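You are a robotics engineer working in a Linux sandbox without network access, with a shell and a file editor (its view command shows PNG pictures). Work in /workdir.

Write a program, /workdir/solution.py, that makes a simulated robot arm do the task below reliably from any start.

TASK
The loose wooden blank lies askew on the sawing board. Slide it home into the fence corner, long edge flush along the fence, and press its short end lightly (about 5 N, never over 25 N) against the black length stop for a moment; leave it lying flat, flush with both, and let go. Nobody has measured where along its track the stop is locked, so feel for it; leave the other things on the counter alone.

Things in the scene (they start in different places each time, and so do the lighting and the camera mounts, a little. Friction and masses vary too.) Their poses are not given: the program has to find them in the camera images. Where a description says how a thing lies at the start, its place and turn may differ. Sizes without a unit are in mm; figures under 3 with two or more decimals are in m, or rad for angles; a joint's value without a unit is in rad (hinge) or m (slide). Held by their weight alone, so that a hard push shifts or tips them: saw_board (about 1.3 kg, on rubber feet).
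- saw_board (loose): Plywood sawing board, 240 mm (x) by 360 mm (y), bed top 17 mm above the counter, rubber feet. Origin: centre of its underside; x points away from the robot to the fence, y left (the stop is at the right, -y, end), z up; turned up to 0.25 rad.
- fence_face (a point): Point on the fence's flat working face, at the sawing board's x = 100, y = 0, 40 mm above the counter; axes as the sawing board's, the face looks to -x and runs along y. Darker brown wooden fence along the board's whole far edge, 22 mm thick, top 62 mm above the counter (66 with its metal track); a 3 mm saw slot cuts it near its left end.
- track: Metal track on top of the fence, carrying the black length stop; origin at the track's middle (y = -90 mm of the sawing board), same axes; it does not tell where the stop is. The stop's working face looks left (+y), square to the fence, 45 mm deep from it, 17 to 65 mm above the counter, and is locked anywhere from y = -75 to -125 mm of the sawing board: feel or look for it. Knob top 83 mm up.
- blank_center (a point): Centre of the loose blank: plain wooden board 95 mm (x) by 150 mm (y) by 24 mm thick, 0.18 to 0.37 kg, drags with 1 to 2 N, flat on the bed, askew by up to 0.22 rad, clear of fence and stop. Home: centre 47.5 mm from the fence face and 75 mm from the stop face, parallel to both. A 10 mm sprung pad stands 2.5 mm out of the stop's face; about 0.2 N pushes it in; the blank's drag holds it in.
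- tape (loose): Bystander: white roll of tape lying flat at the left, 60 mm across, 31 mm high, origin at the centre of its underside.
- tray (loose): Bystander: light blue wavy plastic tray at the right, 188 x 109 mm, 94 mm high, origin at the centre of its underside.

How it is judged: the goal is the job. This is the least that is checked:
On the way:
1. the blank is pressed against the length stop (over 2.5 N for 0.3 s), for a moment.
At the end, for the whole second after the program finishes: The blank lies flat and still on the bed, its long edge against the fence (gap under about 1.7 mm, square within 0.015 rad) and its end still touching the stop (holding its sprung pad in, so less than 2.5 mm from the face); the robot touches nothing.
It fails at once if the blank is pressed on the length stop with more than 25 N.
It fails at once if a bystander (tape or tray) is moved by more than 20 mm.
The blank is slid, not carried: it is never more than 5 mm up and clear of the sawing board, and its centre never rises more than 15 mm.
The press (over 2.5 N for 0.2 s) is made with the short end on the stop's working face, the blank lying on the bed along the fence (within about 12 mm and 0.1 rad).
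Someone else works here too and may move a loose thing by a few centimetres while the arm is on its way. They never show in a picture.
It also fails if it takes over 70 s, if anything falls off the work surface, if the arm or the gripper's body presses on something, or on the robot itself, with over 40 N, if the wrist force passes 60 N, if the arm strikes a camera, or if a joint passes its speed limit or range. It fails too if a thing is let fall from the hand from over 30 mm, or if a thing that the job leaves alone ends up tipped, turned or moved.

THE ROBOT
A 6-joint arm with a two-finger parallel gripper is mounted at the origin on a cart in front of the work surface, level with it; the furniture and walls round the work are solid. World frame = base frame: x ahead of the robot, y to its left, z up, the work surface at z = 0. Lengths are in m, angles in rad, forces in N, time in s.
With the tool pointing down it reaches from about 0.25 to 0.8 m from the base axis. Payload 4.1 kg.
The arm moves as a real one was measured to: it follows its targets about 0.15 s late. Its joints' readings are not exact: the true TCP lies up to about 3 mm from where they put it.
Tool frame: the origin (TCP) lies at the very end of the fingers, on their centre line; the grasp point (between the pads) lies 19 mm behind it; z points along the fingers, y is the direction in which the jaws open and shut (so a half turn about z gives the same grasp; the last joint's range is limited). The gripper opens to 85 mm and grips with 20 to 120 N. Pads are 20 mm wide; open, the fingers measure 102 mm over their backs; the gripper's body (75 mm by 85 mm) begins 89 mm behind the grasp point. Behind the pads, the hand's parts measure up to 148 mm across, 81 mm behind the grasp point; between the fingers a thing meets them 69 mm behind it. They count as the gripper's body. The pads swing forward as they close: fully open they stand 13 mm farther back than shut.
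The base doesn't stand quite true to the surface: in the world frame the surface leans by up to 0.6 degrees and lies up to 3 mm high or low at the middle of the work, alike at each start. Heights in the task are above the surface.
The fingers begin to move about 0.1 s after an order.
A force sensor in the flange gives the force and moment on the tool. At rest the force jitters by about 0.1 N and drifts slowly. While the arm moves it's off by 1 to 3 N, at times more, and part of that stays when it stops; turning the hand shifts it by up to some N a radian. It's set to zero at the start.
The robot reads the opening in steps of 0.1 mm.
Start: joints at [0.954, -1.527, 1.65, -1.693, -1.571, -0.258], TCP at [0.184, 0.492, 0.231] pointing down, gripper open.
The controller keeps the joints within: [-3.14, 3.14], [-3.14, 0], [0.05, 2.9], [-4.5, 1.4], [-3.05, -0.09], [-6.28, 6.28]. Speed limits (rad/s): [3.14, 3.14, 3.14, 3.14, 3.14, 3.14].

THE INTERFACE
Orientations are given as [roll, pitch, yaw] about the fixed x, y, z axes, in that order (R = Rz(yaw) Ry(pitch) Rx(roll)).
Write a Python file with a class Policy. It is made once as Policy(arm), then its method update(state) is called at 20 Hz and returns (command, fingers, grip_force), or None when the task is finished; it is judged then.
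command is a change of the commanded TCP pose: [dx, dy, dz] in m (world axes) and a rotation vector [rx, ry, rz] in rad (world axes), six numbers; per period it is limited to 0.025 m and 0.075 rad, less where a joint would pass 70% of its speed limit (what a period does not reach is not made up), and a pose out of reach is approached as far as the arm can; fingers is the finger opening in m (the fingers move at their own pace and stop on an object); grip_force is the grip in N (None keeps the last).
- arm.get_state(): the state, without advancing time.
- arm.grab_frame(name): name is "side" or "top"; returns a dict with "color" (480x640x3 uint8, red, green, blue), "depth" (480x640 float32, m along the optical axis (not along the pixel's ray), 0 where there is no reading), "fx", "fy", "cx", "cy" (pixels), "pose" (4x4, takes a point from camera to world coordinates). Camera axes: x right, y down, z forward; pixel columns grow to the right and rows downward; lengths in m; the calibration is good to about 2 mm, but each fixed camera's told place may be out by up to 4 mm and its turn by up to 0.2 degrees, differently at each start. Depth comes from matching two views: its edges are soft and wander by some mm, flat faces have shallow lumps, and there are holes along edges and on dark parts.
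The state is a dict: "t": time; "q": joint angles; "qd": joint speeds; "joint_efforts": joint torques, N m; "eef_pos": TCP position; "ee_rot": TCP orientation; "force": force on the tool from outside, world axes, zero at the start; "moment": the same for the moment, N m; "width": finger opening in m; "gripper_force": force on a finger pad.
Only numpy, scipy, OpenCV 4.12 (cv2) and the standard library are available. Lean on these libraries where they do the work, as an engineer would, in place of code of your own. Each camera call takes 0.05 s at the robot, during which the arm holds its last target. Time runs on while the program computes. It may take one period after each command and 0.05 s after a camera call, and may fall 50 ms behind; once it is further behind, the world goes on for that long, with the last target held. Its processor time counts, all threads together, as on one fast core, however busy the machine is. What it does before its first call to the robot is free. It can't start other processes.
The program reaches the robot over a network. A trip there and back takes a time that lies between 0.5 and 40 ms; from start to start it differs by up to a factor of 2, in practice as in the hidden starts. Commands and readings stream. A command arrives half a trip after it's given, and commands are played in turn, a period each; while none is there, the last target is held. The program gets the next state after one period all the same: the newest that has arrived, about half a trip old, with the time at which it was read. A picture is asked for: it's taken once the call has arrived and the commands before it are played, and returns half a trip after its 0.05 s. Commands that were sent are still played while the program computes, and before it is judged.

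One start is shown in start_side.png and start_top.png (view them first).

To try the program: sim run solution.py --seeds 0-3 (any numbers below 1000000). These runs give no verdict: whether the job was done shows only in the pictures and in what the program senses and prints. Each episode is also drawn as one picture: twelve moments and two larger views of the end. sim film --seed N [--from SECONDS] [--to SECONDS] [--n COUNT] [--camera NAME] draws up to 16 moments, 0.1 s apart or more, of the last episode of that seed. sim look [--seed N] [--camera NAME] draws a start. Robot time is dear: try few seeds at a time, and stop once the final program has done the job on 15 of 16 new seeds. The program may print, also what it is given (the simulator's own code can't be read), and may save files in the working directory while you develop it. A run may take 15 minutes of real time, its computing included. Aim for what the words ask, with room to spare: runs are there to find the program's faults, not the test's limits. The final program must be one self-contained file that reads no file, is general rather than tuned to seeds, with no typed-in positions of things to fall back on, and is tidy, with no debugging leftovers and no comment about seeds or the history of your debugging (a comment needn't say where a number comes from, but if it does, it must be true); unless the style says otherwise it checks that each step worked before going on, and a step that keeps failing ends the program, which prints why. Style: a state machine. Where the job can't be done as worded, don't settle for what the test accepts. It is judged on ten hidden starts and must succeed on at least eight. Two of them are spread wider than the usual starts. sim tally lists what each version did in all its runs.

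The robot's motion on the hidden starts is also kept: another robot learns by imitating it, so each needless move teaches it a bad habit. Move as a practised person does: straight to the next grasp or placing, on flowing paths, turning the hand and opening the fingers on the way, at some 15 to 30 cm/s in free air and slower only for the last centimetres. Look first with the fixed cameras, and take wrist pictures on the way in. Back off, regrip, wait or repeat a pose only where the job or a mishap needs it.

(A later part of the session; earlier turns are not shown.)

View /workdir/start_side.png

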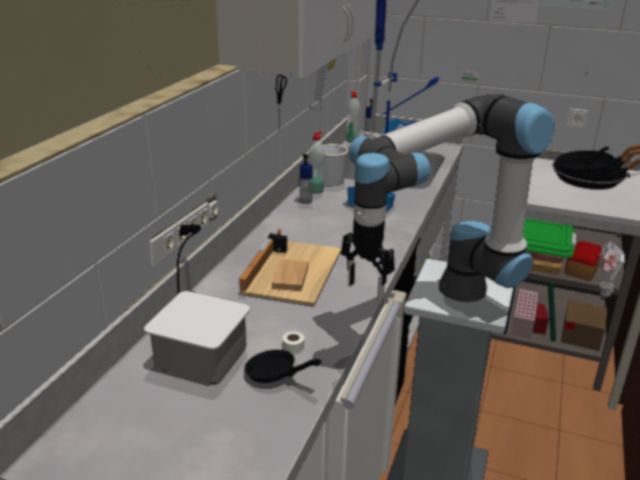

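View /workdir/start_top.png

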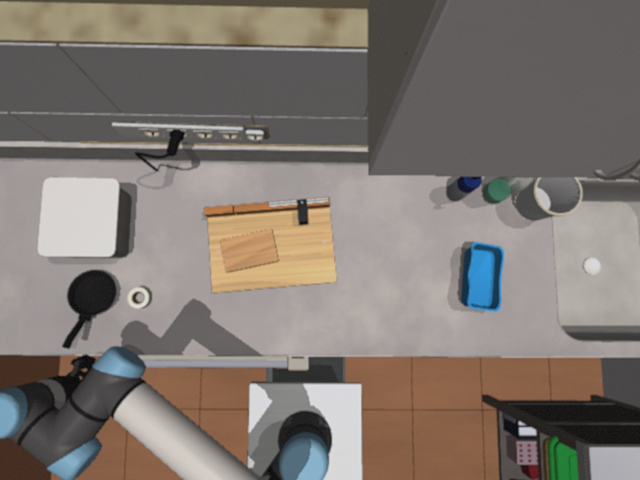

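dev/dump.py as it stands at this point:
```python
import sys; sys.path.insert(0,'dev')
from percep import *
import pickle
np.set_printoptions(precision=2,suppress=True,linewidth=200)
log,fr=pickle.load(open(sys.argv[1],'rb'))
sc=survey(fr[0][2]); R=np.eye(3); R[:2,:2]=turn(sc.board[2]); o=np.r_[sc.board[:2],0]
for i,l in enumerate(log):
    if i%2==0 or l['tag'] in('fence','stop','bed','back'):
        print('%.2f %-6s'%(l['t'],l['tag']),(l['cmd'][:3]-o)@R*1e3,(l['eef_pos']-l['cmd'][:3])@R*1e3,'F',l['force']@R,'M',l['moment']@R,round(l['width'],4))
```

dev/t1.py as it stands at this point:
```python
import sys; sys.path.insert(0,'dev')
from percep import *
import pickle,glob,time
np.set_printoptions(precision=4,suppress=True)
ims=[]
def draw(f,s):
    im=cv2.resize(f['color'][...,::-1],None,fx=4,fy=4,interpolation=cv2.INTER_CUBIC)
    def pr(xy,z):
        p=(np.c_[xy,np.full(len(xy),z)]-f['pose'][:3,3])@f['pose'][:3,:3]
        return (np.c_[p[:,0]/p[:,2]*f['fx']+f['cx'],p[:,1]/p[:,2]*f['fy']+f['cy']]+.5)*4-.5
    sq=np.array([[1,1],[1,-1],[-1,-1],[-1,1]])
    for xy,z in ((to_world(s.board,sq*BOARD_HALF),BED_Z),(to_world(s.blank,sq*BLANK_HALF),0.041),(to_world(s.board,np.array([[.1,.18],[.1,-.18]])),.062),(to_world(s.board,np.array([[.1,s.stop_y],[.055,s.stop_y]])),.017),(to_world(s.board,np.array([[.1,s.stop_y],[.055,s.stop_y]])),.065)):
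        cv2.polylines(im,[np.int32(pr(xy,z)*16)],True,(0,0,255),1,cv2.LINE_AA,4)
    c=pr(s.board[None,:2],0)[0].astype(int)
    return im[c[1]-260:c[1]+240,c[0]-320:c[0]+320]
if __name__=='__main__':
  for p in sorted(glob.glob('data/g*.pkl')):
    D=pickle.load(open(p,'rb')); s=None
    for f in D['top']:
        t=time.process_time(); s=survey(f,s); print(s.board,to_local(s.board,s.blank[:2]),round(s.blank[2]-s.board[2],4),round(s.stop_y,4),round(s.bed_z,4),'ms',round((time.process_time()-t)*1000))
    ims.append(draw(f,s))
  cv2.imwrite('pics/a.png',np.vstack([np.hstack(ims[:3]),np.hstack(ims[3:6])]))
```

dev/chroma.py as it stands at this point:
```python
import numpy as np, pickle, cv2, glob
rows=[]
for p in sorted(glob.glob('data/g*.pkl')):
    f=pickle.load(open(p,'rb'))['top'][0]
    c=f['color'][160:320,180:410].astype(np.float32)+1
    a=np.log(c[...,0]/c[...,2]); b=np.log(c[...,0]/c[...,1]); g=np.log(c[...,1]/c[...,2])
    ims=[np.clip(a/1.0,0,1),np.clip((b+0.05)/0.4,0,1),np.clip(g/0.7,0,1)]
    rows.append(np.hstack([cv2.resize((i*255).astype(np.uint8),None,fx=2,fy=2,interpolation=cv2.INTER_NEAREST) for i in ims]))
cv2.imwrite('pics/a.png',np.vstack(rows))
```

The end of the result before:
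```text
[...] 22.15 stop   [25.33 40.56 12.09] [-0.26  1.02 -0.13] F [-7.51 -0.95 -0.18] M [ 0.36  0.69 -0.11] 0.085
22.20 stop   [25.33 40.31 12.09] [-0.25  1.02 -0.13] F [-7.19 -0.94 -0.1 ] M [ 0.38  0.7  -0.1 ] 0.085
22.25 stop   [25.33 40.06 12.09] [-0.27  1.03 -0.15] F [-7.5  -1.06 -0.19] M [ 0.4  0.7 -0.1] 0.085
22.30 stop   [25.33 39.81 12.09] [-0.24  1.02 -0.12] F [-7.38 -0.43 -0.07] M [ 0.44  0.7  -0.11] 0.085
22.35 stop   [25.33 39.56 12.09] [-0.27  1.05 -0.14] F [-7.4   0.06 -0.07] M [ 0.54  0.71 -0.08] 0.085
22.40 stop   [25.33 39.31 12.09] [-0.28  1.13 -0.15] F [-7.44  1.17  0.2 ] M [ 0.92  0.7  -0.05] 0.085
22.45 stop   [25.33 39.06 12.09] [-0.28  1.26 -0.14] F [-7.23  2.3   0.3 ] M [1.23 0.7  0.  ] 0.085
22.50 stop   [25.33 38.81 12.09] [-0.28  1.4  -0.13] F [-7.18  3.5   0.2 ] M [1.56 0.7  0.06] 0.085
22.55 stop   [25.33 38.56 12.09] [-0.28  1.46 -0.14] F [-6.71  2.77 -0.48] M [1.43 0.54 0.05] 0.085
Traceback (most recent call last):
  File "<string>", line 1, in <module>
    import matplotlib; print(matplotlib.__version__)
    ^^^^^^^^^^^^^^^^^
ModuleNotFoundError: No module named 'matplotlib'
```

```bash
cd /workdir; python3 dev/dump.py data/e_470.pkl | awk '$1>10.0 && $1<14.3' | cut -c1-130; python3 dev/dump.py data/e_470.pkl | awk '$1>22.3' | awk 'NR<25||NR%3==0'| cut -c1-130
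cat > dev/t2.py <<'E'
import sys; sys.path.insert(0,'dev')
from t1 import *
log,fr=pickle.load(open(sys.argv[1],'rb'))
s=None; ims=[]
for t,tag,f,p in fr:
    s=survey(f,s); print(round(t,2),tag,s.board,to_local(s.board,s.blank[:2])-[0.0525,s.stop_y+.075],round(s.blank[2]-s.board[2],4)); ims.append(cv2.resize(draw(f,s),None,fx=.75,fy=.75))
ims=ims[-12:]
cv2.imwrite('pics/a.png',np.vstack([np.hstack(ims[i:i+4]) for i in (0,4,8)]))
E
python3 dev/t2.py data/e_470.pkl
```

View /workdir/pics/a.png

```text
10.03 bed    [-29.36 124.39   2.25] [0.16 0.03 0.63] F [-12.92  -3.03  19.61] M [-0.68  3.01 -0.26] 0.085
10.08 up     [-29.36 124.39   2.53] [0.16 0.04 0.35] F [-13.    -2.87  19.67] M [-0.68  3.02 -0.27] 0.085
10.18 up     [-29.36 124.39   4.37] [ 0.08  0.03 -1.41] F [-10.58  -3.19  12.36] M [-0.48  2.11 -0.18] 0.085
10.28 up     [-29.36 124.39   7.17] [-0.02  0.01 -3.51] F [-5.26 -3.36 -0.11] M [-0.12  0.18  0.  ] 0.085
10.38 up     [-29.36 124.39   9.96] [-0.05  0.   -4.27] F [-5.74 -3.23 -0.29] M [-0.11  0.2  -0.01] 0.085
10.48 up     [-29.36 124.39  11.81] [-0.    0.02 -3.49] F [-5.23 -2.82 -0.27] M [-0.11  0.19 -0.  ] 0.085
10.58 up     [-29.36 124.39  12.09] [ 0.04  0.02 -1.55] F [-5.49 -3.18 -0.12] M [-0.1   0.18 -0.01] 0.085
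10.68 up     [-29.36 124.39  12.09] [ 0.03  0.02 -0.44] F [-5.13 -3.03 -0.05] M [-0.1   0.18 -0.  ] 0.085
10.78 up     [-29.36 124.39  12.09] [ 0.02  0.01 -0.11] F [-5.52 -3.39 -0.15] M [-0.11  0.19 -0.01] 0.085
10.88 up     [-29.36 124.39  12.09] [ 0.    0.01 -0.02] F [-5.57 -3.06  0.09] M [-0.11  0.2   0.  ] 0.085
10.98 engage [-29.27 124.31  12.09] [-0.09  0.09  0.  ] F [-5.29 -2.99 -0.2 ] M [-0.11  0.18  0.01] 0.085
11.08 engage [-28.62 123.67  12.09] [-0.66  0.62  0.01] F [-5.44 -3.28 -0.48] M [-0.12  0.2  -0.01] 0.085
11.18 engage [-27.47 122.53  12.09] [-1.45  1.42 -0.  ] F [-5.74 -2.97 -0.6 ] M [-0.1  0.2 -0. ] 0.085
11.28 engage [-25.95 121.04  12.09] [-2.11  2.09  0.01] F [-5.93 -3.2  -0.5 ] M [-0.11  0.21 -0.  ] 0.085
11.38 engage [-24.21 119.33  12.09] [-2.58  2.54  0.01] F [-6.14 -3.08 -0.19] M [-0.09  0.21 -0.01] 0.085
11.48 engage [-22.4  117.56  12.09] [-2.81  2.78  0.02] F [-5.91 -2.77 -0.7 ] M [-0.1   0.2  -0.01] 0.085
11.58 engage [-20.66 115.85  12.09] [-2.81  2.77  0.01] F [-5.77 -2.71 -0.26] M [-0.09  0.19 -0.01] 0.085
11.68 engage [-19.14 114.36  12.09] [-2.58  2.54  0.01] F [-5.58 -2.97  0.44] M [-0.11  0.2  -0.  ] 0.085
11.78 engage [-17.99 113.22  12.09] [-2.13  2.09 -0.  ] F [-5.16 -2.97 -0.04] M [-0.1   0.19 -0.  ] 0.085
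11.88 engage [-17.34 112.59  12.09] [-1.45  1.42 -0.  ] F [-6.57 -2.28 -0.11] M [ 0.14  0.46 -0.06] 0.085
12.05 push   [-17.15 112.4   12.09] [-0.45  0.42 -0.03] F [-6.52 -2.47 -0.09] M [ 0.01  0.4  -0.04] 0.085
12.15 push   [-16.4  111.67  12.09] [-0.95  0.9  -0.02] F [-6.19 -2.3   0.12] M [ 0.02  0.4  -0.04] 0.085
12.25 push   [-14.99 110.29  12.09] [-1.85  1.78 -0.02] F [-6.56 -1.9   0.23] M [ 0.04  0.43 -0.05] 0.085
12.35 push   [-13.04 108.39  12.09] [-2.75  2.66 -0.02] F [-6.55 -1.92  0.24] M [ 0.04  0.43 -0.04] 0.085
12.45 push   [-10.66 106.07  12.09] [-3.52  3.43 -0.02] F [-7.01 -2.29  0.48] M [ 0.04  0.42 -0.04] 0.085
12.55 push   [ -7.95 103.43  12.09] [-4.15  4.02 -0.03] F [-6.52 -1.99  0.47] M [ 0.03  0.39 -0.05] 0.085
12.65 push   [ -5.03 100.58  12.09] [-4.58  4.47 -0.02] F [-6.27 -1.96  0.13] M [ 0.08  0.36 -0.02] 0.085
12.75 push   [-1.99 97.62 12.09] [-4.85  4.72 -0.04] F [-6.88 -2.35  0.46] M [ 0.06  0.36 -0.03] 0.085
12.85 push   [ 1.04 94.66 12.09] [-4.92  4.81 -0.02] F [-6.68 -2.33  0.19] M [ 0.06  0.37 -0.03] 0.085
12.95 push   [ 3.97 91.81 12.09] [-4.84  4.74 -0.02] F [-6.34 -2.67  0.21] M [ 0.05  0.36 -0.02] 0.085
13.05 push   [ 6.68 89.17 12.09] [-4.58  4.49 -0.02] F [-6.12 -2.39  0.22] M [ 0.06  0.35 -0.02] 0.085
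13.15 push   [ 9.06 86.84 12.09] [-4.15  4.07 -0.02] F [-5.82 -2.27 -0.  ] M [ 0.07  0.36 -0.02] 0.085
13.25 push   [11.01 84.94 12.09] [-3.55  3.47 -0.02] F [-6.47 -2.28  0.08] M [ 0.06  0.37 -0.02] 0.085
13.35 push   [12.41 83.57 12.09] [-2.78  2.71 -0.03] F [-6.27 -2.26  0.54] M [ 0.06  0.38 -0.02] 0.085
13.45 push   [13.17 82.83 12.09] [-1.81  1.77 -0.02] F [-6.94 -1.81  0.72] M [ 0.06  0.37 -0.03] 0.085
13.55 push   [13.27 82.74 12.09] [-0.78  0.77 -0.01] F [-6.58 -1.9   0.33] M [ 0.08  0.38 -0.02] 0.085
13.65 push   [13.27 82.74 12.09] [-0.27  0.29 -0.01] F [-6.48 -2.11  0.26] M [ 0.08  0.38 -0.02] 0.085
13.75 push   [13.27 82.74 12.09] [-0.13  0.13 -0.01] F [-6.56 -2.27  0.38] M [ 0.08  0.38 -0.03] 0.085
13.85 push   [13.27 82.74 12.09] [-0.09  0.09 -0.02] F [-6.3  -2.15  0.28] M [ 0.07  0.38 -0.01] 0.085
13.95 push   [13.27 82.74 12.09] [-0.07  0.08 -0.  ] F [-6.57 -2.07  0.35] M [ 0.08  0.39 -0.02] 0.085
14.12 fence  [13.52 82.74 12.09] [-0.32  0.08 -0.02] F [-6.12 -2.42  0.44] M [ 0.07  0.39 -0.02] 0.085
14.17 fence  [13.77 82.74 12.09] [-0.56  0.1  -0.02] F [-6.68 -1.95  0.52] M [ 0.08  0.44 -0.03] 0.085
14.22 fence  [14.02 82.74 12.09] [-0.72  0.07 -0.03] F [-6.65 -2.55  0.46] M [ 0.01  0.45 -0.03] 0.085
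14.27 fence  [14.27 82.74 12.09] [-0.82  0.06 -0.04] F [-6.98 -2.94  0.53] M [-0.04  0.47 -0.04] 0.085
    board n 3039 rms 0.091 sd [0.34 0.37 2.82]
    blank n 1462 rms 0.158 sd [0.45 0.54 9.07]
22.35 stop   [25.33 39.56 12.09] [-0.27  1.05 -0.14] F [-7.4   0.06 -0.07] M [ 0.54  0.71 -0.08] 0.085
22.40 stop   [25.33 39.31 12.09] [-0.28  1.13 -0.15] F [-7.44  1.17  0.2 ] M [ 0.92  0.7  -0.05] 0.085
22.45 stop   [25.33 39.06 12.09] [-0.28  1.26 -0.14] F [-7.23  2.3   0.3 ] M [1.23 0.7  0.  ] 0.085
22.50 stop   [25.33 38.81 12.09] [-0.28  1.4  -0.13] F [-7.18  3.5   0.2 ] M [1.56 0.7  0.06] 0.085
22.55 stop   [25.33 38.56 12.09] [-0.28  1.46 -0.14] F [-6.71  2.77 -0.48] M [1.43 0.54 0.05] 0.085
22.60 stop   [25.33 38.31 12.09] [-0.25  1.45 -0.13] F [-6.64  2.97 -0.24] M [1.43 0.49 0.04] 0.085
22.65 stop   [25.33 38.06 12.09] [-0.22  1.44 -0.12] F [-6.37  2.62 -0.3 ] M [1.44 0.45 0.04] 0.085
22.70 stop   [25.33 37.81 12.09] [-0.22  1.45 -0.12] F [-6.19  2.95 -0.7 ] M [1.42 0.41 0.05] 0.085
22.75 stop   [25.33 37.56 12.09] [-0.21  1.45 -0.12] F [-5.96  2.97 -0.74] M [1.43 0.39 0.06] 0.085
22.80 stop   [25.33 37.31 12.09] [-0.2   1.43 -0.11] F [-6.02  3.11 -0.67] M [1.44 0.38 0.05] 0.085
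22.85 stop   [25.33 37.06 12.09] [-0.21  1.43 -0.11] F [-5.89  3.21 -0.6 ] M [1.44 0.39 0.06] 0.085
22.90 stop   [25.33 36.81 12.09] [-0.2   1.44 -0.11] F [-6.04  3.06 -0.5 ] M [1.43 0.38 0.05] 0.085
22.95 stop   [25.33 36.56 12.09] [-0.2   1.44 -0.11] F [-6.12  3.03 -0.46] M [1.44 0.37 0.05] 0.085
23.00 stop   [25.33 36.31 12.09] [-0.21  1.44 -0.12] F [-6.03  2.65 -0.33] M [1.42 0.37 0.06] 0.085
23.05 stop   [25.33 36.06 12.09] [-0.2   1.45 -0.11] F [-6.24  2.54 -0.04] M [1.42 0.37 0.06] 0.085
23.10 stop   [25.33 35.81 12.09] [-0.19  1.44 -0.12] F [-6.08  2.84 -0.38] M [1.42 0.37 0.05] 0.085
23.15 stop   [25.33 35.56 12.09] [-0.19  1.44 -0.11] F [-5.92  2.83 -0.6 ] M [1.43 0.36 0.05] 0.085
23.20 stop   [25.33 35.31 12.09] [-0.2   1.44 -0.11] F [-6.38  2.79 -0.43] M [1.43 0.37 0.05] 0.085
23.25 stop   [25.33 35.06 12.09] [-0.2   1.44 -0.12] F [-6.07  2.83 -0.4 ] M [1.43 0.37 0.05] 0.085
23.30 stop   [25.33 34.81 12.09] [-0.2   1.45 -0.11] F [-6.08  2.95 -0.35] M [1.43 0.37 0.05] 0.085
23.35 stop   [25.33 34.56 12.09] [-0.19  1.44 -0.11] F [-5.96  3.03 -0.49] M [1.43 0.37 0.05] 0.085
23.40 stop   [25.33 34.31 12.09] [-0.18  1.45 -0.1 ] F [-6.02  2.85 -0.34] M [1.44 0.36 0.04] 0.085
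23.55 stop   [25.33 33.56 12.09] [-0.19  1.44 -0.11] F [-5.92  2.97 -0.19] M [1.43 0.37 0.05] 0.085
23.70 stop   [25.33 32.81 12.09] [-0.19  1.44 -0.12] F [-6.16  2.54 -0.01] M [1.43 0.36 0.06] 0.085
23.85 stop   [25.33 32.06 12.09] [-0.18  1.45 -0.1 ] F [-5.9   2.86 -0.51] M [1.43 0.36 0.05] 0.085
24.00 stop   [25.33 31.31 12.09] [-0.18  1.44 -0.1 ] F [-6.25  2.59 -0.69] M [1.45 0.35 0.05] 0.085
24.15 stop   [25.33 30.56 12.09] [-0.18  1.45 -0.1 ] F [-5.73  2.84 -0.33] M [1.44 0.34 0.05] 0.085
24.30 stop   [25.33 29.81 12.09] [-0.18  1.44 -0.11] F [-5.52  2.64 -0.49] M [1.43 0.34 0.05] 0.085
24.45 stop   [25.33 29.06 12.09] [-0.17  1.45 -0.09] F [-5.8   2.47 -0.34] M [1.44 0.34 0.05] 0.085
24.60 stop   [25.33 28.31 12.09] [-0.19  1.46 -0.11] F [-5.93  3.07 -0.09] M [1.46 0.34 0.06] 0.085
24.75 stop   [25.33 27.56 12.09] [-0.17  1.45 -0.11] F [-6.49  2.82 -0.25] M [1.45 0.37 0.04] 0.085
24.90 stop   [25.33 26.81 12.09] [-0.18  1.44 -0.1 ] F [-6.18  2.91 -0.22] M [1.45 0.36 0.05] 0.085
25.05 stop   [25.33 26.06 12.09] [-0.17  1.46 -0.09] F [-5.81  2.81 -0.34] M [1.46 0.36 0.04] 0.085
25.20 stop   [25.33 25.31 12.09] [-0.16  1.45 -0.08] F [-5.99  2.92 -0.28] M [1.45 0.35 0.05] 0.085
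25.35 stop   [25.33 24.56 12.09] [-0.18  1.45 -0.1 ] F [-6.41  2.77 -0.32] M [1.46 0.36 0.04] 0.085
25.50 stop   [25.33 23.81 12.09] [-0.17  1.46 -0.1 ] F [-6.    3.14 -0.15] M [1.46 0.36 0.04] 0.085
25.65 stop   [25.33 23.06 12.09] [-0.17  1.46 -0.09] F [-5.84  2.86 -0.01] M [1.46 0.35 0.04] 0.085
25.80 stop   [25.33 22.31 12.09] [-0.18  1.46 -0.1 ] F [-6.28  2.74  0.07] M [1.46 0.35 0.04] 0.085
25.95 stop   [25.33 21.56 12.09] [-0.17  1.44 -0.09] F [-5.91  3.01  0.33] M [1.46 0.35 0.04] 0.085
26.10 stop   [25.33 20.81 12.09] [-0.16  1.46 -0.1 ] F [-5.93  2.81  0.63] M [1.46 0.35 0.03] 0.085
26.25 stop   [25.33 20.06 12.09] [-0.17  1.46 -0.1 ] F [-5.81  2.88  0.15] M [1.46 0.35 0.04] 0.085
26.40 stop   [25.33 20.06 12.09] [-0.17  0.83 -0.1 ] F [-6.04  2.64 -0.01] M [1.45 0.35 0.04] 0.085
26.55 stop   [25.33 20.06 12.09] [-0.16  0.68 -0.09] F [-5.97  2.43 -0.36] M [1.47 0.35 0.04] 0.085
26.70 stop   [25.33 20.06 12.09] [-0.16  0.66 -0.1 ] F [-6.01  2.8  -0.13] M [1.46 0.35 0.04] 0.085
26.85 stop   [25.33 20.06 12.09] [-0.16  0.66 -0.09] F [-6.36  2.76  0.01] M [1.46 0.34 0.04] 0.085
27.12 rel    [24.74 20.65 12.09] [ 0.43  0.09 -0.09] F [-5.98  2.62 -0.43] M [1.42 0.34 0.04] 0.085
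27.42 rel    [19.4  25.99 12.09] [ 2.97 -2.96 -0.  ] F [-5.22 -3.05  0.33] M [-0.11  0.18  0.  ] 0.085
27.72 rel    [17.33 28.06 12.09] [ 0.52 -0.52  0.01] F [-5.33 -3.05 -0.35] M [-0.1  0.2  0. ] 0.085
28.02 rel    [17.33 28.06 12.09] [-0.01  0.   -0.  ] F [-5.57 -3.23 -0.18] M [-0.12  0.19 -0.  ] 0.085
28.32 lift   [10.85 34.54 33.69] [  4.29  -4.46 -14.95] F [-5.57 -3.01 -0.84] M [-0.14  0.17 -0.  ] 0.085
28.62 lift   [-2.11 47.5  76.89] [  7.16  -7.02 -23.47] F [-5.2  -3.11 -0.86] M [-0.12  0.18 -0.  ] 0.085
28.92 lift   [-11.84  57.21 109.29] [  4.74  -4.47 -14.85] F [-5.3  -3.16 -0.32] M [-0.09  0.19  0.  ] 0.085
29.22 lift   [-12.68  58.05 112.09] [ 0.32 -0.2  -0.66] F [-5.15 -3.35 -0.74] M [-0.11  0.19  0.  ] 0.085
    board n 3039 rms 0.091 sd [0.34 0.37 2.82]
    blank n 1462 rms 0.158 sd [0.45 0.54 9.07]
0.0  [ 0.4699 -0.0665 -0.2419] [-0.0414  0.0739] 0.0174
    board n 3017 rms 0.091 sd [0.34 0.37 2.82]
    blank n 1460 rms 0.155 sd [0.44 0.55 9.01]
0.26 go [ 0.4699 -0.0665 -0.2419] [-0.042   0.0733] 0.0055
    board n 3015 rms 0.091 sd [0.34 0.37 2.82]
    blank n 1463 rms 0.192 sd [0.45 0.54 9.07]
0.57 go [ 0.4699 -0.0665 -0.2419] [-0.0428  0.0753] -0.003
    board n 3012 rms 0.091 sd [0.34 0.37 2.82]
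    blank n 1468 rms 0.170 sd [0.45 0.54 9.07]
0.89 go [ 0.4699 -0.0665 -0.2419] [-0.0415  0.0739] 0.0157
    board n 3019 rms 0.090 sd [0.34 0.37 2.82]
    blank n 1466 rms 0.167 sd [0.45 0.55 9.03]
1.21 go [ 0.4699 -0.0665 -0.2419] [-0.0426  0.0752] -0.0103
    board n 3023 rms 0.090 sd [0.34 0.37 2.82]
    blank n 1464 rms 0.199 sd [0.45 0.55 9.05]
1.52 go [ 0.4699 -0.0665 -0.2419] [-0.0424  0.0739] -0.0077
    board n 3017 rms 0.089 sd [0.34 0.37 2.82]
    blank n 1464 rms 0.171 sd [0.45 0.54 9.06]
1.84 go [ 0.4699 -0.0665 -0.2419] [-0.042   0.0748] 0.0032
    board n 3009 rms 0.092 sd [0.34 0.37 2.82]
    blank n 1465 rms 0.181 sd [0.45 0.54 9.09]
2.16 go [ 0.4698 -0.0666 -0.2423] [-0.0428  0.0737] 0.0023
    board n 2317 rms 0.100 sd [0.4  0.41 3.1 ]
    blank n 1466 rms 0.222 sd [0.45 0.54 9.1 ]
2.48 go [ 0.4697 -0.0665 -0.2419] [-0.0418  0.0728] -0.0286
    board n 1740 rms 0.091 sd [0.48 0.47 3.42]
    blank n 1242 rms 0.180 sd [ 0.48  0.64 10.21]
2.79 go [ 0.4693 -0.0663 -0.2408] [-0.0418  0.0756] 0.017
    board n 1549 rms 0.093 sd [0.53 0.5  3.73]
    blank n 949 rms 0.204 sd [ 0.55  0.76 12.1 ]
3.11 go [ 0.4691 -0.0662 -0.2416] [-0.0422  0.0754] 0.0143
    board n 1506 rms 0.092 sd [0.54 0.51 3.8 ]
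    blank n 873 rms 0.198 sd [ 0.63  0.77 14.33]
3.72 hover [ 0.4691 -0.0661 -0.2417] [-0.0421  0.0747] 0.0086
    board n 1554 rms 0.090 sd [0.54 0.51 3.83]
    blank n 764 rms 0.227 sd [ 0.79  0.78 17.37]
11.93 engage [ 0.4691 -0.0661 -0.242 ] [-0.0422  0.0728] 0.0478
    board n 1933 rms 0.090 sd [0.63 0.39 4.1 ]
    blank n 526 rms 0.166 sd [ 1.19  0.81 24.23]
14.0 push [ 0.4687 -0.0663 -0.2453] [-0.01    0.0493] 0.0939
    board n 1859 rms 0.087 sd [0.6  0.39 3.6 ]
    blank n 369 rms 0.133 sd [ 1.75  0.94 31.62]
17.32 fence [ 0.47   -0.0667 -0.2442] [0.001  0.0433] 0.0377
    board n 1583 rms 0.090 sd [1.03 0.51 6.44]
    blank n 335 rms 0.122 sd [ 1.92  1.47 38.38]
20.18 slide [ 0.4694 -0.0667 -0.2475] [0.0048 0.0109] -0.0641
    board n 1652 rms 0.088 sd [0.91 0.5  6.07]
    blank n 307 rms 0.113 sd [ 2.41  2.71 57.89]
26.95 stop [ 0.4667 -0.0849 -0.2681] [0.0019 0.0007] -0.0258
    board n 1784 rms 0.085 sd [0.77 0.46 5.56]
    blank n 481 rms 0.089 sd [ 1.03  1.56 29.17]
29.42 lift [ 0.4664 -0.0847 -0.2684] [0.0001 0.002 ] -0.0007
```

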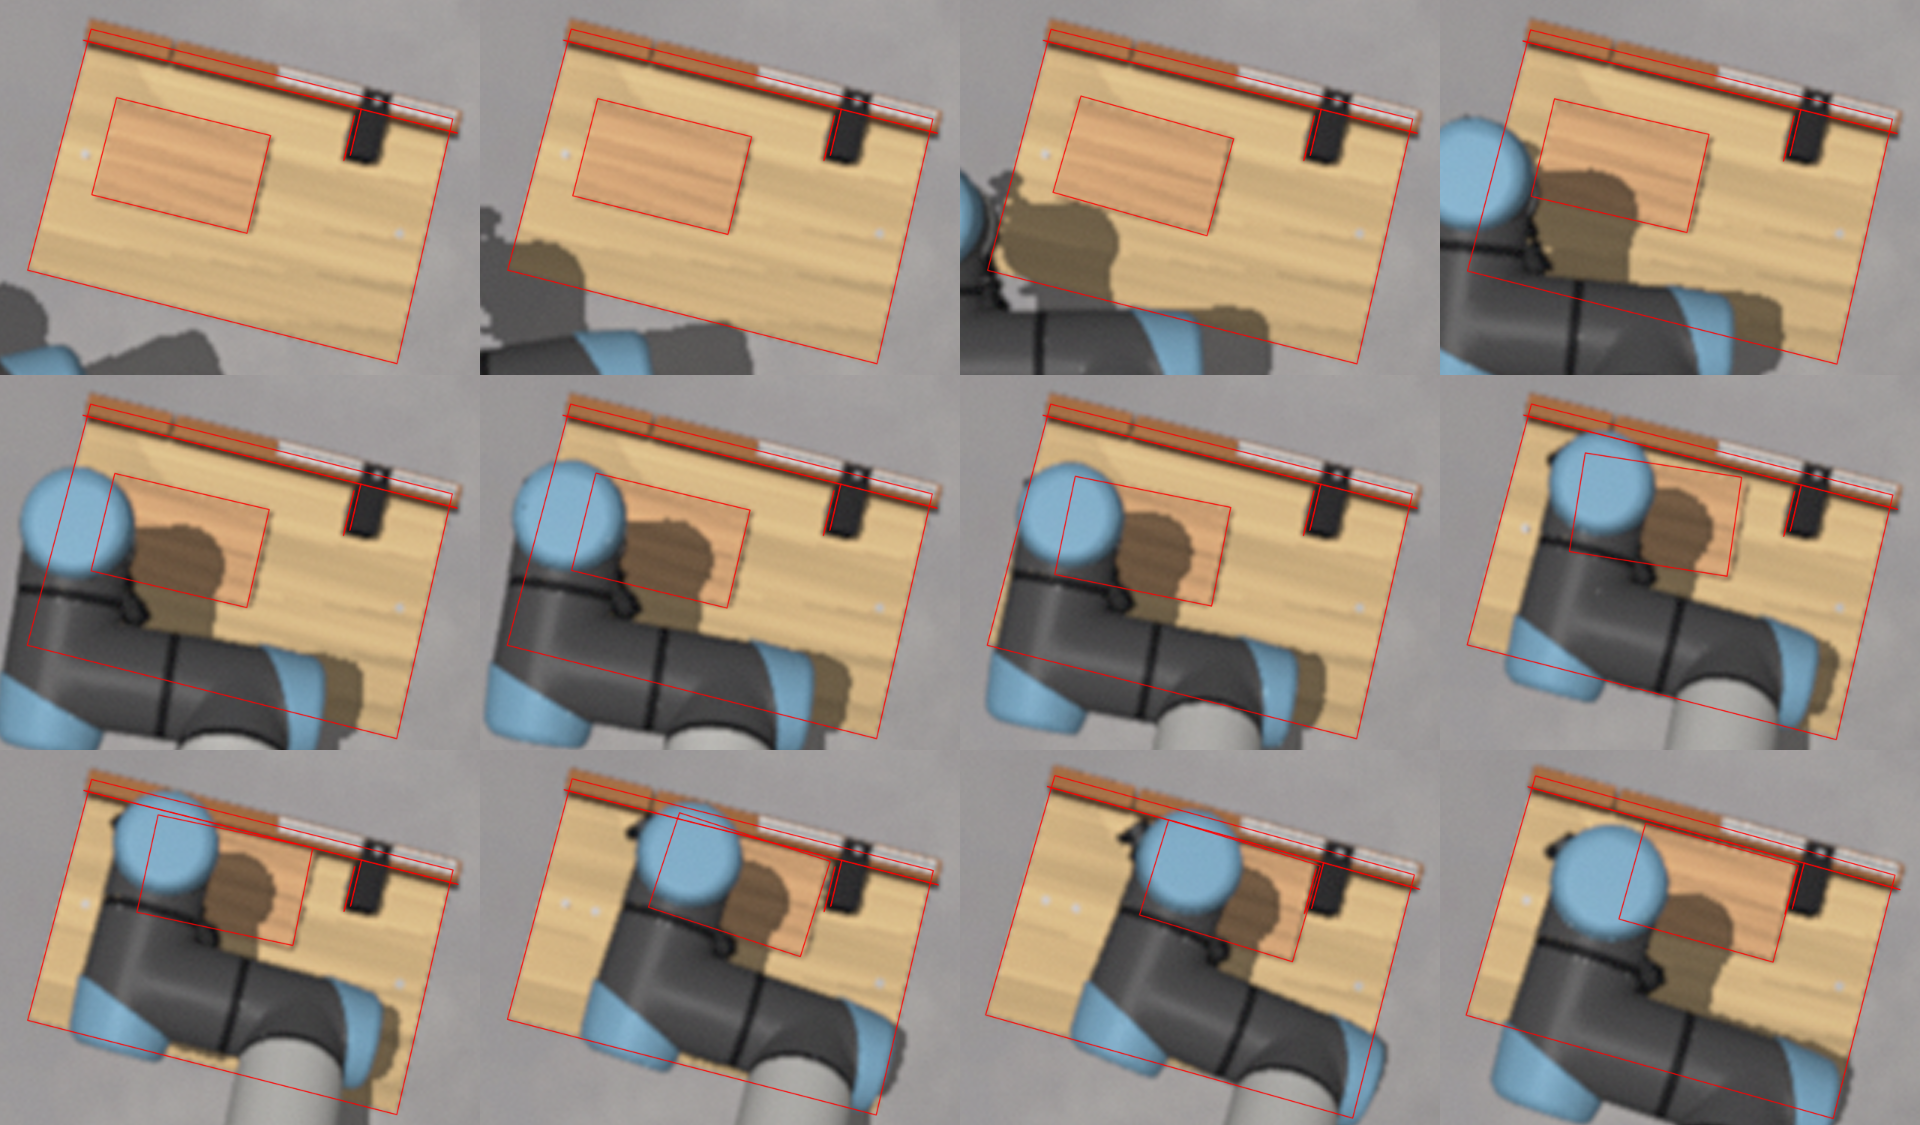

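```bash
cd /workdir; cat > solution.py <<'E'
"""Slide the blank into the fence corner of the sawing board and press it on the length stop.

The blank is wider than the gripper opens, so the open fingers straddle its near left corner:
one bears on the long edge, opposite the fence, the other on the short end, in line with the
stop. The top camera says roughly where things are; fence and stop are then found by feel.

States: LOOK > REACH > CLOSE_IN > ENGAGE > TO_FENCE > ALONG_FENCE > PRESS > UNLOAD > WITHDRAW
> CHECK. After a mishap the hand unloads, withdraws and starts again from LOOK.

A planar pose is [x, y, yaw], a hand pose [x, y, z, yaw]. Units are m, rad, N and s.
"""
from collections import deque
from dataclasses import dataclass
from enum import Enum, auto

import cv2
import numpy as np
from scipy.interpolate import CubicHermiteSpline
from scipy.optimize import least_squares
from scipy.special import expit

# The sawing board and the blank, in the board's frame; heights are above the counter.
BOARD_HALF = np.array([0.120, 0.180])
BED_Z = 0.017
FENCE_X = 0.100
FENCE_THICKNESS = 0.022
FENCE_Z = 0.062
STOP_DEPTH = 0.045
STOP_Z = 0.065
STOP_TRAVEL = (-0.125, -0.075)
BLANK_HALF = np.array([0.0475, 0.075])
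BLANK_THICKNESS = 0.024

# Looking.
SEARCH_CENTRE = np.array([0.525, 0.0])      # the stretch of counter within the arm's reach
SEARCH_HALF = np.array([0.3, 0.6])
TRACK_HALF = np.array([0.23, 0.27])         # window round the board once it has been found
OVERHEAD_Z = 0.100                          # anything higher only hides the board
BOARD_MOVED = (0.004, 0.015)                # shift and turn too large to be noise
BLANK_MOVED = (0.005, 0.08)
HOME_TOLERANCE = np.array([0.004, 0.006, 0.05])     # as finely as the camera can tell

# The hand.
PERIOD = 0.05
OPENING = 0.085
PAD_WIDTH = 0.020
OPEN_TIP_SETBACK = 0.013
JAW_ANGLE = 0.835           # of the jaws to the blank's short end
WORK_Z = BED_Z + 0.009 - OPEN_TIP_SETBACK   # fingertips 9 mm above the bed
INWARD = np.array([1.0, -1.0]) / np.sqrt(2)         # into the corner, in the blank's frame
SENSOR_LEVER = 0.265        # wrist moment per N of sideways force on the fingertips
STIFFNESS = np.array([7000.0, 5000.0])      # N/m of hand and arm, against fence and stop

# Moving.
FREE_SPEED = 0.28
TURN_SPEED = 1.1
VIA_SPEED = 0.12
PUSH_SPEED = 0.06
FEEL_SPEED = 0.005
PUSH_ACCELERATION = 0.10
VIA = (0.075, 0.025)        # distance short of the corner, and height above WORK_Z
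ENTRY = (0.024, 0.0)
AWAY = (0.110, 0.080)
FEEL_ZONE = 0.007           # feeling starts this far before the expected contact
OVERRUN = 0.018             # and is given up this far past it
RUN_IN = 0.035              # the blank meets the fence this far from the stop

# Forces.
TOUCH_FORCE = 0.4
FENCE_FOUND = 1.5           # above the blank's drag
STOP_FOUND = 1.0
FENCE_FORCE = 1.5
PRESS_FORCE = 5.0
PRESS_FLOOR = 3.0           # the press counts while it is above this
PRESS_TIME = 0.7
PRESS_TRAVEL = 0.005
COLLISION_FORCE = 12.0
ATTEMPTS = 3


class Mishap(Exception):
    """A step did not work."""


def turn(angle):
    c, s = np.cos(angle), np.sin(angle)
    return np.array([[c, -s], [s, c]])


def to_local(frame, xy):
    return (xy - frame[:2]) @ turn(frame[2])


def to_world(frame, xy):
    return xy @ turn(frame[2]).T + frame[:2]


def pose_in(frame, pose):
    return np.append(to_local(frame, pose[:2]), pose[2] - frame[2])


def pose_from(frame, pose):
    return np.append(to_world(frame, pose[:2]), pose[2] + frame[2])


def differs(pose, other, limits):
    return np.linalg.norm(pose[:2] - other[:2]) > limits[0] or abs(pose[2] - other[2]) > limits[1]


def box_distance(xy, half):
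    """Signed distance to the outline of a centred rectangle, negative inside."""
    return np.maximum(np.abs(xy[..., 0]) - half[0], np.abs(xy[..., 1]) - half[1])


# ---------------------------------------------------------------------------- seeing

@dataclass
class Scene:
    board: np.ndarray       # pose in the world
    blank: np.ndarray       # pose on the board
    stop_y: float           # the stop's face on the board

    @property
    def home(self):
        return np.array([FENCE_X - BLANK_HALF[0], self.stop_y + BLANK_HALF[1], 0.0])


class TopView:
    """A window of a top camera picture: per pixel its height, and how much it looks like wood."""

    def __init__(self, frame, centre, half):
        rotation, self.eye = frame["pose"][:3, :3], frame["pose"][:3, 3]
        focal = np.array([frame["fx"], frame["fy"]])
        middle = np.array([frame["cx"], frame["cy"]])
        corners = centre + half * np.array([[1, 1], [1, -1], [-1, 1], [-1, -1]])
        corners = (np.c_[corners, np.zeros(4)] - self.eye) @ rotation
        pixels = middle + focal * corners[:, :2] / corners[:, 2:]
        pixels = np.clip(pixels, 0, frame["depth"].shape[::-1]).astype(int)
        (left, top), (right, bottom) = pixels.min(axis=0), pixels.max(axis=0)
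        window = np.s_[top:bottom, left:right]
        rows, cols = np.mgrid[window]
        self.rays = np.dstack([(cols - middle[0]) / focal[0], (rows - middle[1]) / focal[1],
                               np.ones(rows.shape)]) @ rotation.T

        depth = cv2.medianBlur(np.ascontiguousarray(frame["depth"][window]), 3)
        self.z = self.eye[2] + depth * self.rays[..., 2]
        overhead = np.uint8((depth > 0) & (self.z > OVERHEAD_Z))
        holes = cv2.morphologyEx(np.uint8(depth == 0), cv2.MORPH_OPEN, np.ones((4, 4), np.uint8))
        self.unhidden = cv2.dilate(overhead | holes, np.ones((7, 7), np.uint8)) == 0
        self.measured = self.unhidden & (depth > 0) & (self.z > -0.03)

        # Wood is yellower than the grey counter, in sun and shadow alike.
        colour = frame["color"][window].astype(np.float32)
        yellow = (colour[..., 1] - colour[..., 2]) / (colour[..., 1] + 20)
        yellow -= np.percentile(yellow[self.measured], 25)
        wooden = yellow[self.measured & (yellow > 0.08)]
        if wooden.size < 1000:
            raise Mishap("the sawing board is not in view")
        self.wood = np.clip((yellow / np.median(wooden) - 0.2) / 0.6, 0, 1)

    def on_plane(self, z):
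        """World x, y at which each pixel's ray is at height z."""
        return self.eye[:2] + self.rays[..., :2] * ((z - self.eye[2]) / self.rays[..., 2:])


def largest_box(mask, xy, name):
    """Rough pose of the largest patch in the mask, a rectangle lying roughly along y."""
    mask = cv2.morphologyEx(np.uint8(mask), cv2.MORPH_OPEN, np.ones((5, 5), np.uint8))
    count, labels, stats, _ = cv2.connectedComponentsWithStats(mask)
    if count < 2:
        raise Mishap(f"the {name} is not in view")
    patch = labels == 1 + np.argmax(stats[1:, cv2.CC_STAT_AREA])
    centre, _, angle = cv2.minAreaRect(np.float32(xy[patch]))
    return np.array([*centre, np.radians((angle + 45) % 90 - 45)])


def fit_outline(distance, inside, usable, pose, name):
    """Move an outline, coarse to fine, until it encloses the pixels marked as inside.

    distance(pose, pixels) is the signed distance to it; usable(pose) masks the pixels to trust.
    """
    for band, softness, stride in ((0.07, 0.006, 7), (0.02, 0.002, 3), (0.01, 0.0012, 1)):
        near = usable(pose) & (np.abs(distance(pose, ...)) < band)
        pixels = tuple(index[::stride] for index in np.nonzero(near))
        seen = inside[pixels]
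        if seen.size < 50:
            raise Mishap(f"the {name} is hidden")
        fit = least_squares(lambda p: expit(-distance(p, pixels) / softness) - seen, pose,
                            method="lm", x_scale=[0.01, 0.01, 0.1], ftol=1e-3, max_nfev=60)
        pose = fit.x
    spread = np.sqrt(np.diag(np.linalg.inv(fit.jac.T @ fit.jac + 1e-3 * np.eye(3))))
    if np.sqrt(np.mean(fit.fun ** 2)) > 0.3 or np.any(spread > [0.003, 0.003, 0.05]):
        raise Mishap(f"the {name} can't be made out")
    return pose


def find_board(view, guess):
    """The board's pose in the world, from the wooden silhouette of bed and fence."""
    bed, fence = view.on_plane(BED_Z), view.on_plane(FENCE_Z)
    fence_centre = np.array([FENCE_X + FENCE_THICKNESS / 2, 0.0])
    fence_half = np.array([FENCE_THICKNESS / 2, BOARD_HALF[1]])

    def distance(pose, pixels):
        return np.minimum(box_distance(to_local(pose, bed[pixels]), BOARD_HALF),
                          box_distance(to_local(pose, fence[pixels]) - fence_centre, fence_half))

    def off_the_track(pose):
        x, y = np.moveaxis(to_local(pose, fence), -1, 0)
        return view.unhidden & ((x < FENCE_X - STOP_DEPTH - 0.01) | (y > 0.01))

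    if guess is None:
        guess = largest_box(view.measured & (view.wood > 0.5), bed, "sawing board")
    return fit_outline(distance, view.wood, off_the_track, guess, "sawing board")


def find_stop(view, board):
    """The y of the stop's face, whose foot or top, as the camera stands, bounds the black patch."""
    edges = []
    for z in (BED_Z, STOP_Z):
        x, y = np.moveaxis(to_local(board, view.on_plane(z)), -1, 0)
        strip = ((np.abs(x - FENCE_X + STOP_DEPTH / 2) < 0.01)
                 & (y > STOP_TRAVEL[0] - 0.04) & (y < STOP_TRAVEL[1] + 0.02))
        black = y[strip & (view.wood < 0.5)]
        if black.size < 20:
            raise Mishap("the length stop is not in view")
        edges.append(np.percentile(black, 98))
    return min(edges)


def find_blank(view, board, stop_y, guess):
    """The blank's pose on the board, from the patch of wood that stands above the bed."""
    xy = to_local(board, view.on_plane(BED_Z + BLANK_THICKNESS))
    x, y = np.moveaxis(xy, -1, 0)
    at_stop = (x > FENCE_X - STOP_DEPTH - 0.012) & (y < stop_y + 0.01)
    usable = view.measured & (x < FENCE_X - 0.006) & ~at_stop
    heights = view.z[usable & (box_distance(xy, BOARD_HALF) < -0.008)]
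    bed_z = np.median(heights[heights < np.percentile(heights, 20) + BLANK_THICKNESS / 2])
    raised = np.clip(1.5 * (view.z - bed_z) / BLANK_THICKNESS - 0.25, 0, 1) * (view.wood > 0.5)

    def distance(pose, pixels):
        return box_distance(to_local(pose, xy[pixels]), BLANK_HALF)

    if guess is None:
        guess = largest_box(usable & (raised > 0.5), xy, "blank")
    return fit_outline(distance, raised, lambda pose: usable, guess, "blank")


def find_scene(frame):
    view = TopView(frame, SEARCH_CENTRE, SEARCH_HALF)
    board = find_board(view, None)
    stop_y = find_stop(view, board)
    return Scene(board, find_blank(view, board, stop_y, None), stop_y)


def track_scene(frame, last):
    """Find board and blank again, near where they were and perhaps partly under the arm."""
    view = TopView(frame, last.board[:2], TRACK_HALF)
    board = find_board(view, last.board)
    return Scene(board, find_blank(view, board, last.stop_y, last.blank), last.stop_y)


# ---------------------------------------------------------------------------- moving

def straddle_offset():
    """The TCP in the blank's frame when a pad's leading edge touches each side of the corner."""
    c, s = np.cos(JAW_ANGLE), np.sin(JAW_ANGLE)
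    corner = BLANK_HALF * [-1, 1]
    return corner + OPENING / 2 * np.array([c, -s]) - PAD_WIDTH / 2 * np.array([s, -c])


def hand_pose(board, blank, back=0.0, up=0.0):
    """The hand straddling the corner of a blank at this pose on the board, or standing off it."""
    pose = pose_from(board, blank)
    xy = to_world(pose, straddle_offset() - back * INWARD)
    return np.array([*xy, WORK_Z + up, pose[2] + JAW_ANGLE + np.pi / 2])


def glide(start, start_velocity, goal, goal_velocity, speed):
    """Hand poses, one per period, on a smooth curve whose middle is passed at about this speed."""
    ends = np.linalg.norm(start_velocity[:3]) + np.linalg.norm(goal_velocity[:3])
    duration = 1.5 * max(np.linalg.norm((goal - start)[:3]) / (speed + ends / 4),
                         abs(goal[3] - start[3]) / TURN_SPEED)
    times = PERIOD * np.arange(1, max(round(duration / PERIOD), 3) + 1)
    curve = CubicHermiteSpline([0, times[-1]], [start, goal], [start_velocity, goal_velocity])
    return deque(curve(times))


def closing_speed(gap):
    """Speed towards a contact expected after this gap: brisk at first, feeling at the end."""
    braking = max(gap - FEEL_ZONE, 0.0)
    return min(PUSH_SPEED, FEEL_SPEED + 3.0 * braking, FEEL_SPEED + np.sqrt(PUSH_ACCELERATION * braking))


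class State(Enum):
    LOOK = auto()
    REACH = auto()
    CLOSE_IN = auto()
    ENGAGE = auto()
    TO_FENCE = auto()
    ALONG_FENCE = auto()
    PRESS = auto()
    UNLOAD = auto()
    WITHDRAW = auto()
    CHECK = auto()
    DONE = auto()


class Policy:
    """Each state's method returns the next hand pose, or None after handing over to another."""

    def __init__(self, arm):
        self.arm = arm
        self.handlers = {
            State.LOOK: self.look, State.REACH: self.reach, State.CLOSE_IN: self.close_in,
            State.ENGAGE: self.engage, State.TO_FENCE: self.to_fence,
            State.ALONG_FENCE: self.along_fence, State.PRESS: self.press,
            State.UNLOAD: self.unload, State.WITHDRAW: self.withdraw, State.CHECK: self.check}
        self.state = State.LOOK
        reading = arm.get_state()
        self.hand = np.append(reading["eef_pos"], reading["ee_rot"][2])     # as commanded
        self.velocity = np.zeros(4)
        self.path = deque()
        self.scene = None
        self.failures = 0
        self.pressed = False

        self.loads = deque(maxlen=7)        # recent raw forces on the fingertips, world axes
        self.zero = np.zeros(3)
        self.load = np.zeros(3)

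        self.blank = None                   # the pose on the board to which the hand pushes it
        self.steps = deque(maxlen=3)        # recent pushes, which the arm has yet to play out
        self.slope = 0.0
        self.drags = []
        self.drag = 0.0
        self.press_start = 0.0
        self.press_periods = 0
        self.held = 0.0

    def update(self, reading):
        self.feel(reading)
        target = None
        while target is None:
            if self.state is State.DONE:
                return None
            try:
                target = self.handlers[self.state]()
            except Mishap as mishap:
                self.recover(mishap)
        step = target - self.hand
        self.hand, self.velocity = target, step / PERIOD
        return np.array([*step[:3], 0.0, 0.0, step[3]]), OPENING, None

    # ------------------------------------------------------------------------ senses

    def feel(self, reading):
        """Sideways force is taken from the wrist moment, which is far steadier than the force."""
        moment = reading["moment"] / SENSOR_LEVER
        self.loads.append(np.array([-moment[1], moment[0], reading["force"][2]]))
        self.load = self.loads[-1] - self.zero

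    def pushes(self):
        """How hard the fingers push the blank towards the fence and towards the stop."""
        return self.load[:2] @ turn(self.scene.board[2]) * [-1, 1]

    def guard(self):
        if np.linalg.norm(self.load) > COLLISION_FORCE:
            raise Mishap("the hand met something unexpected")

    def look_again(self):
        """Follow anything that has been moved; otherwise the earlier, open view is the better."""
        try:
            seen = track_scene(self.arm.grab_frame("top"), self.scene)
        except Mishap:
            return False
        moved = (differs(seen.board, self.scene.board, BOARD_MOVED)
                 or differs(seen.blank, self.scene.blank, BLANK_MOVED))
        if moved:
            self.scene = seen
        return moved

    # ------------------------------------------------------------------------ motions

    def head_for(self, station, end_speed, speed):
        """Plan a glide to a station on the way into the blank's corner."""
        board, blank = self.scene.board, self.scene.blank
        goal = hand_pose(board, blank, *station)
        heading = hand_pose(board, blank) - goal if station[0] else np.append(turn(board[2] + blank[2]) @ INWARD, [0, 0])
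        heading[2] *= 1.5
        self.path = glide(self.hand, self.velocity, goal, end_speed * heading / np.linalg.norm(heading), speed)

    def shove(self, step):
        """Push the blank this much towards the fence and the stop; return the hand pose."""
        self.steps.append(np.array(step))
        self.blank[:2] += [step[0], -step[1]]
        return hand_pose(self.scene.board, self.blank)

    def force_steps(self, wanted):
        """Steps that bring the pushes to the wanted forces, allowing for the arm's lag."""
        coming = self.pushes() + STIFFNESS * np.sum(self.steps, axis=0) * 0.8
        return np.minimum(0.5 * (wanted - coming) / STIFFNESS, FEEL_SPEED * PERIOD)

    def gaps(self):
        """How far the pushed blank should still be from the fence and from the stop."""
        return (self.scene.home - self.blank)[:2] * [1, -1]

    def let_go(self):
        """Back out along the force, so that neither finger's friction drags the blank along."""
        size = np.linalg.norm(self.load)
        out = self.load / size if size > 1.0 else np.append(-turn(self.scene.board[2]) @ INWARD, 0)
        out = np.append(out[:2], [max(out[2], 0.0) if size > COLLISION_FORCE else 0.0, 0.0])
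        self.path = glide(self.hand, np.zeros(4), self.hand + 0.003 * out, 0.02 * out, 0.01)
        self.state = State.UNLOAD

    def recover(self, mishap):
        self.failures += 1
        self.pressed = False
        print(f"{self.state.name}: {mishap} (failure {self.failures} of {ATTEMPTS})")
        if self.state in (State.LOOK, State.CHECK):
            self.start_again()
        else:
            self.let_go()

    def start_again(self):
        if self.failures < ATTEMPTS:
            self.state = State.LOOK
        else:
            print("Giving up: the blank is not known to be home.")
            self.state = State.DONE

    # ------------------------------------------------------------------------ states

    def look(self):
        self.scene = find_scene(self.arm.grab_frame("top"))
        self.head_for(VIA, VIA_SPEED, FREE_SPEED)
        self.state = State.REACH

    def reach(self):
        self.guard()
        if self.path:
            return self.path.popleft()
        self.look_again()
        self.head_for(ENTRY, PUSH_SPEED, (VIA_SPEED + PUSH_SPEED) / 2)
        self.state = State.CLOSE_IN

    def close_in(self):
        self.guard()
        if self.path:
            return self.path.popleft()
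        if self.look_again():
            self.head_for(ENTRY, PUSH_SPEED, PUSH_SPEED)
            return None
        self.zero = np.median(self.loads, axis=0)
        self.head_for((0.0, 0.0), PUSH_SPEED, PUSH_SPEED)
        self.state = State.ENGAGE

    def engage(self):
        self.guard()
        if self.path:
            return self.path.popleft()
        self.blank = self.scene.blank.copy()
        to_fence, to_stop = self.gaps()
        self.slope = np.clip((to_stop - RUN_IN) / max(to_fence, FEEL_ZONE), 0.0, 1.5)
        self.drags = []
        self.state = State.TO_FENCE

    def to_fence(self):
        """Push the blank slantwise to the fence, turning it straight on the way."""
        self.guard()
        pushes, gap = self.pushes(), self.gaps()[0]
        self.drag = np.median(self.drags) if len(self.drags) > 5 else 2.0
        if pushes[0] > self.drag + FENCE_FOUND:
            if gap > OVERRUN:
                raise Mishap("the blank is stuck short of the fence")
            self.drags = deque(maxlen=15)
            self.state = State.ALONG_FENCE
            return None
        if gap < -OVERRUN:
            raise Mishap("the fence was not felt")
        if np.linalg.norm(pushes) > TOUCH_FORCE:
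            self.drags.append(np.linalg.norm(pushes))
        step = PERIOD * min(closing_speed(gap), PUSH_SPEED / np.hypot(1, self.slope))
        self.blank[2] *= 1 - step / max(gap - FEEL_ZONE, step, 0.03 * abs(self.blank[2]))
        return self.shove([step, step * self.slope])

    def along_fence(self):
        """Slide towards the stop, leaning lightly on the fence."""
        self.guard()
        pushes, gap = self.pushes(), self.gaps()[1]
        resistance = np.median([*self.drags, self.drag])
        resistance = max(resistance, self.drag)
        if gap < OVERRUN and pushes[1] > resistance + STOP_FOUND:
            self.drag = resistance
            self.press_start, self.press_periods, self.held = gap, 0, 0.0
            self.state = State.PRESS
            return None
        if gap < -OVERRUN:
            raise Mishap("the length stop was not felt")
        self.drags.append(pushes[1])
        speed = min(closing_speed(gap), self.steps[-1][1] / PERIOD + 2 * PUSH_ACCELERATION * PERIOD)
        self.blank[2] *= 0.7
        return self.shove([self.force_steps(FENCE_FORCE)[0], speed * PERIOD])

    def press(self):
        """Hold the blank on the stop and the fence at once."""
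        self.guard()
        on_fence, on_stop = self.pushes() - [0.0, self.drag]
        self.press_periods += 1
        self.held = self.held + PERIOD if on_stop > PRESS_FLOOR and on_fence > FENCE_FORCE / 2 else 0.0
        if self.held > PRESS_TIME:
            self.pressed = True
            self.let_go()
            return None
        if self.press_start - self.gaps()[1] > PRESS_TRAVEL or self.press_periods * PERIOD > 5:
            raise Mishap(f"the press did not hold ({on_stop:.1f} N on the stop)")
        return self.shove(self.force_steps([FENCE_FORCE, self.drag + PRESS_FORCE]))

    def unload(self):
        if self.path:
            return self.path.popleft()
        back, up = AWAY
        outward = -turn(self.hand[3] - JAW_ANGLE - np.pi / 2) @ INWARD
        goal = self.hand + np.array([*(back * outward), up, 0.0])
        self.path = glide(self.hand, self.velocity, goal, np.zeros(4), 0.2)
        self.path.extend([goal] * 2)
        self.state = State.WITHDRAW

    def withdraw(self):
        if self.path:
            return self.path.popleft()
        if self.pressed:
            self.state = State.CHECK
        else:
            self.start_again()

    def check(self):
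        """See that the blank has stayed where it was pressed."""
        expected = Scene(self.scene.board, self.scene.home, self.scene.stop_y)
        blanks = [track_scene(self.arm.grab_frame("top"), expected).blank for _ in range(3)]
        error = np.median(blanks, axis=0) - expected.home
        report = f"{1000 * error[0]:+.1f} mm, {1000 * error[1]:+.1f} mm, {error[2]:+.3f} rad from home"
        if np.any(np.abs(error) > HOME_TOLERANCE):
            raise Mishap(f"the blank is seen {report}")
        print(f"Done: the blank was pressed and is seen {report}.")
        self.state = State.DONE
E
cat > dev/logged.py <<'E'
import sys, pickle, time, numpy as np
sys.dont_write_bytecode=True
sys.path.insert(0,'/workdir')
import solution as S
class Arm:
    def __init__(s,arm,p): s.a=arm; s.p=p
    def get_state(s): return s.a.get_state()
    def grab_frame(s,n):
        f=s.a.grab_frame(n); s.p.frames.append((s.p.t,s.p.state.name,f)); return f
class Policy(S.Policy):
    def __init__(s,arm):
        s.frames=[]; s.log=[]; s.t=0; s.first=None
        super().__init__(Arm(arm,s))
    def update(s,r):
        s.t=r['t']; old=s.scene
        out=super().update(r)
        if s.first is None: s.first=s.scene
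        if old is not None and s.scene is not old: print('scene changed t=%.2f'%s.t,s.state.name,(s.scene.board-old.board).round(4),(s.scene.blank-old.blank).round(4))
        s.log.append(dict(r,tag=s.state.name,hand=s.hand.copy(),push=s.pushes() if s.scene else np.zeros(2),load=s.load.copy(),gaps=s.gaps() if s.blank is not None else np.zeros(2),drag=s.drag,board=s.scene.board if s.scene else None))
        if out is None:
            name='r_%d_%d'%(round(s.first.board[0]*1e3),round(s.first.board[1]*1e3))
            print(name,'board',s.first.board.round(3),'blank',s.first.blank.round(3),'stop %.3f'%s.first.stop_y)
            L=s.log
            pr=[l for l in L if l['tag']=='PRESS']; al=[l for l in L if l['tag']=='ALONG_FENCE']
            if pr: print('fence at %.1f mm, stop at %.1f mm | drag %.2f/%.2f | peak fence %.1f | hold fence %.1f stop %.1f peak %.1f | travel %.2f mm'%(al[0]['gaps'][0]*1e3,pr[0]['gaps'][1]*1e3,al[0]['drag'],pr[-1]['drag'],max(l['push'][0] for l in al),pr[-1]['push'][0],pr[-1]['push'][1]-pr[-1]['drag'],max(l['push'][1] for l in pr)-pr[-1]['drag'],(pr[0]['gaps'][1]-pr[-1]['gaps'][1])*1e3))
            print(' '.join('%s %.1f'%(b['tag'],b['t']) for a,b in zip(L,L[1:]) if a['tag']!=b['tag']))
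            pickle.dump((L,s.frames),open('/workdir/data/%s.pkl'%name,'wb'))
        return out
E
cat > dev/t3.py <<'E'
import sys; sys.dont_write_bytecode=True; sys.path.insert(0,'.')
from solution import *
import pickle,glob,time
np.set_printoptions(precision=4,suppress=True)
for p in sorted(glob.glob('data/g*.pkl')):
    D=pickle.load(open(p,'rb')); t=time.process_time(); s=find_scene(D['top'][0]); t1=time.process_time(); s2=track_scene(D['top'][1],s); print(s,s2.blank,round(t1-t,3),round(time.process_time()-t1,3))
log,fr=pickle.load(open('data/e_470.pkl','rb')); s=find_scene(fr[0][2]); rng=np.random.default_rng(0)
for k in (9,10,11):
    bad=0
    for i in range(40):
        a=rng.uniform(0,6.28); d=np.r_[0.05*np.cos(a),0.05*np.sin(a),rng.uniform(-.3,.3)]
        g=Scene(s.board+d,s.blank,s.stop_y) if i%2 else Scene(s.board,s.blank+d,s.stop_y)
        try:
            r=track_scene(fr[k][2],g)
            if differs(r.board,s.board,BOARD_MOVED) or differs(r.blank,s.blank,BLANK_MOVED): bad+=1; print(k,i,d,r)
        except Mishap as e: bad+=1; print(k,i,d,e)
    print(k,'bad',bad)
f=D['side'][0]; d=f['depth']; v,u=np.mgrid[:480,:640]
W=np.stack([(u-f['cx'])/f['fx']*d,(v-f['cy'])/f['fy']*d,d],-1)@f['pose'][:3,:3].T+f['pose'][:3,3]
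print('cabinet',W[60,300],W[55,235],W[20,300])
E
OMP_NUM_THREADS=1 python3 dev/t3.py
```

```text
Scene(board=array([0.4385, 0.1276, 0.0436]), blank=array([-0.0002,  0.058 ,  0.0778]), stop_y=np.float64(-0.12044316169098371)) [0.0001 0.0597 0.1115] 0.279 0.066
Scene(board=array([ 0.4698, -0.0665, -0.2425]), blank=array([0.0112, 0.0616, 0.0183]), stop_y=np.float64(-0.08775093067048326)) [0.0106 0.0621 0.0022] 0.144 0.061
Scene(board=array([ 0.5312,  0.0309, -0.2032]), blank=array([ 0.0054,  0.0463, -0.1065]), stop_y=np.float64(-0.09670297168382316)) [ 0.0067  0.0452 -0.0931] 0.106 0.044
Scene(board=array([0.5815, 0.0827, 0.2243]), blank=array([-0.0002,  0.0687,  0.0528]), stop_y=np.float64(-0.10980337911334875)) [-0.0003  0.0671  0.1039] 0.092 0.039
Scene(board=array([ 0.5985,  0.0538, -0.1067]), blank=array([ 0.0007,  0.0545, -0.167 ]), stop_y=np.float64(-0.12362429315648106)) [-0.0002  0.0564 -0.1724] 0.087 0.042
Scene(board=array([ 0.5002,  0.0617, -0.2112]), blank=array([-0.0005,  0.0698,  0.1689]), stop_y=np.float64(-0.09648620894614142)) [-0.0015  0.068   0.1816] 0.096 0.036
9 bad 0
10 bad 0
11 bad 0
cabinet [ 0.6242 -0.0988  0.6743] [ 0.8552 -0.0965  0.6677] [ 0.6339 -0.1166  0.7928]
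```

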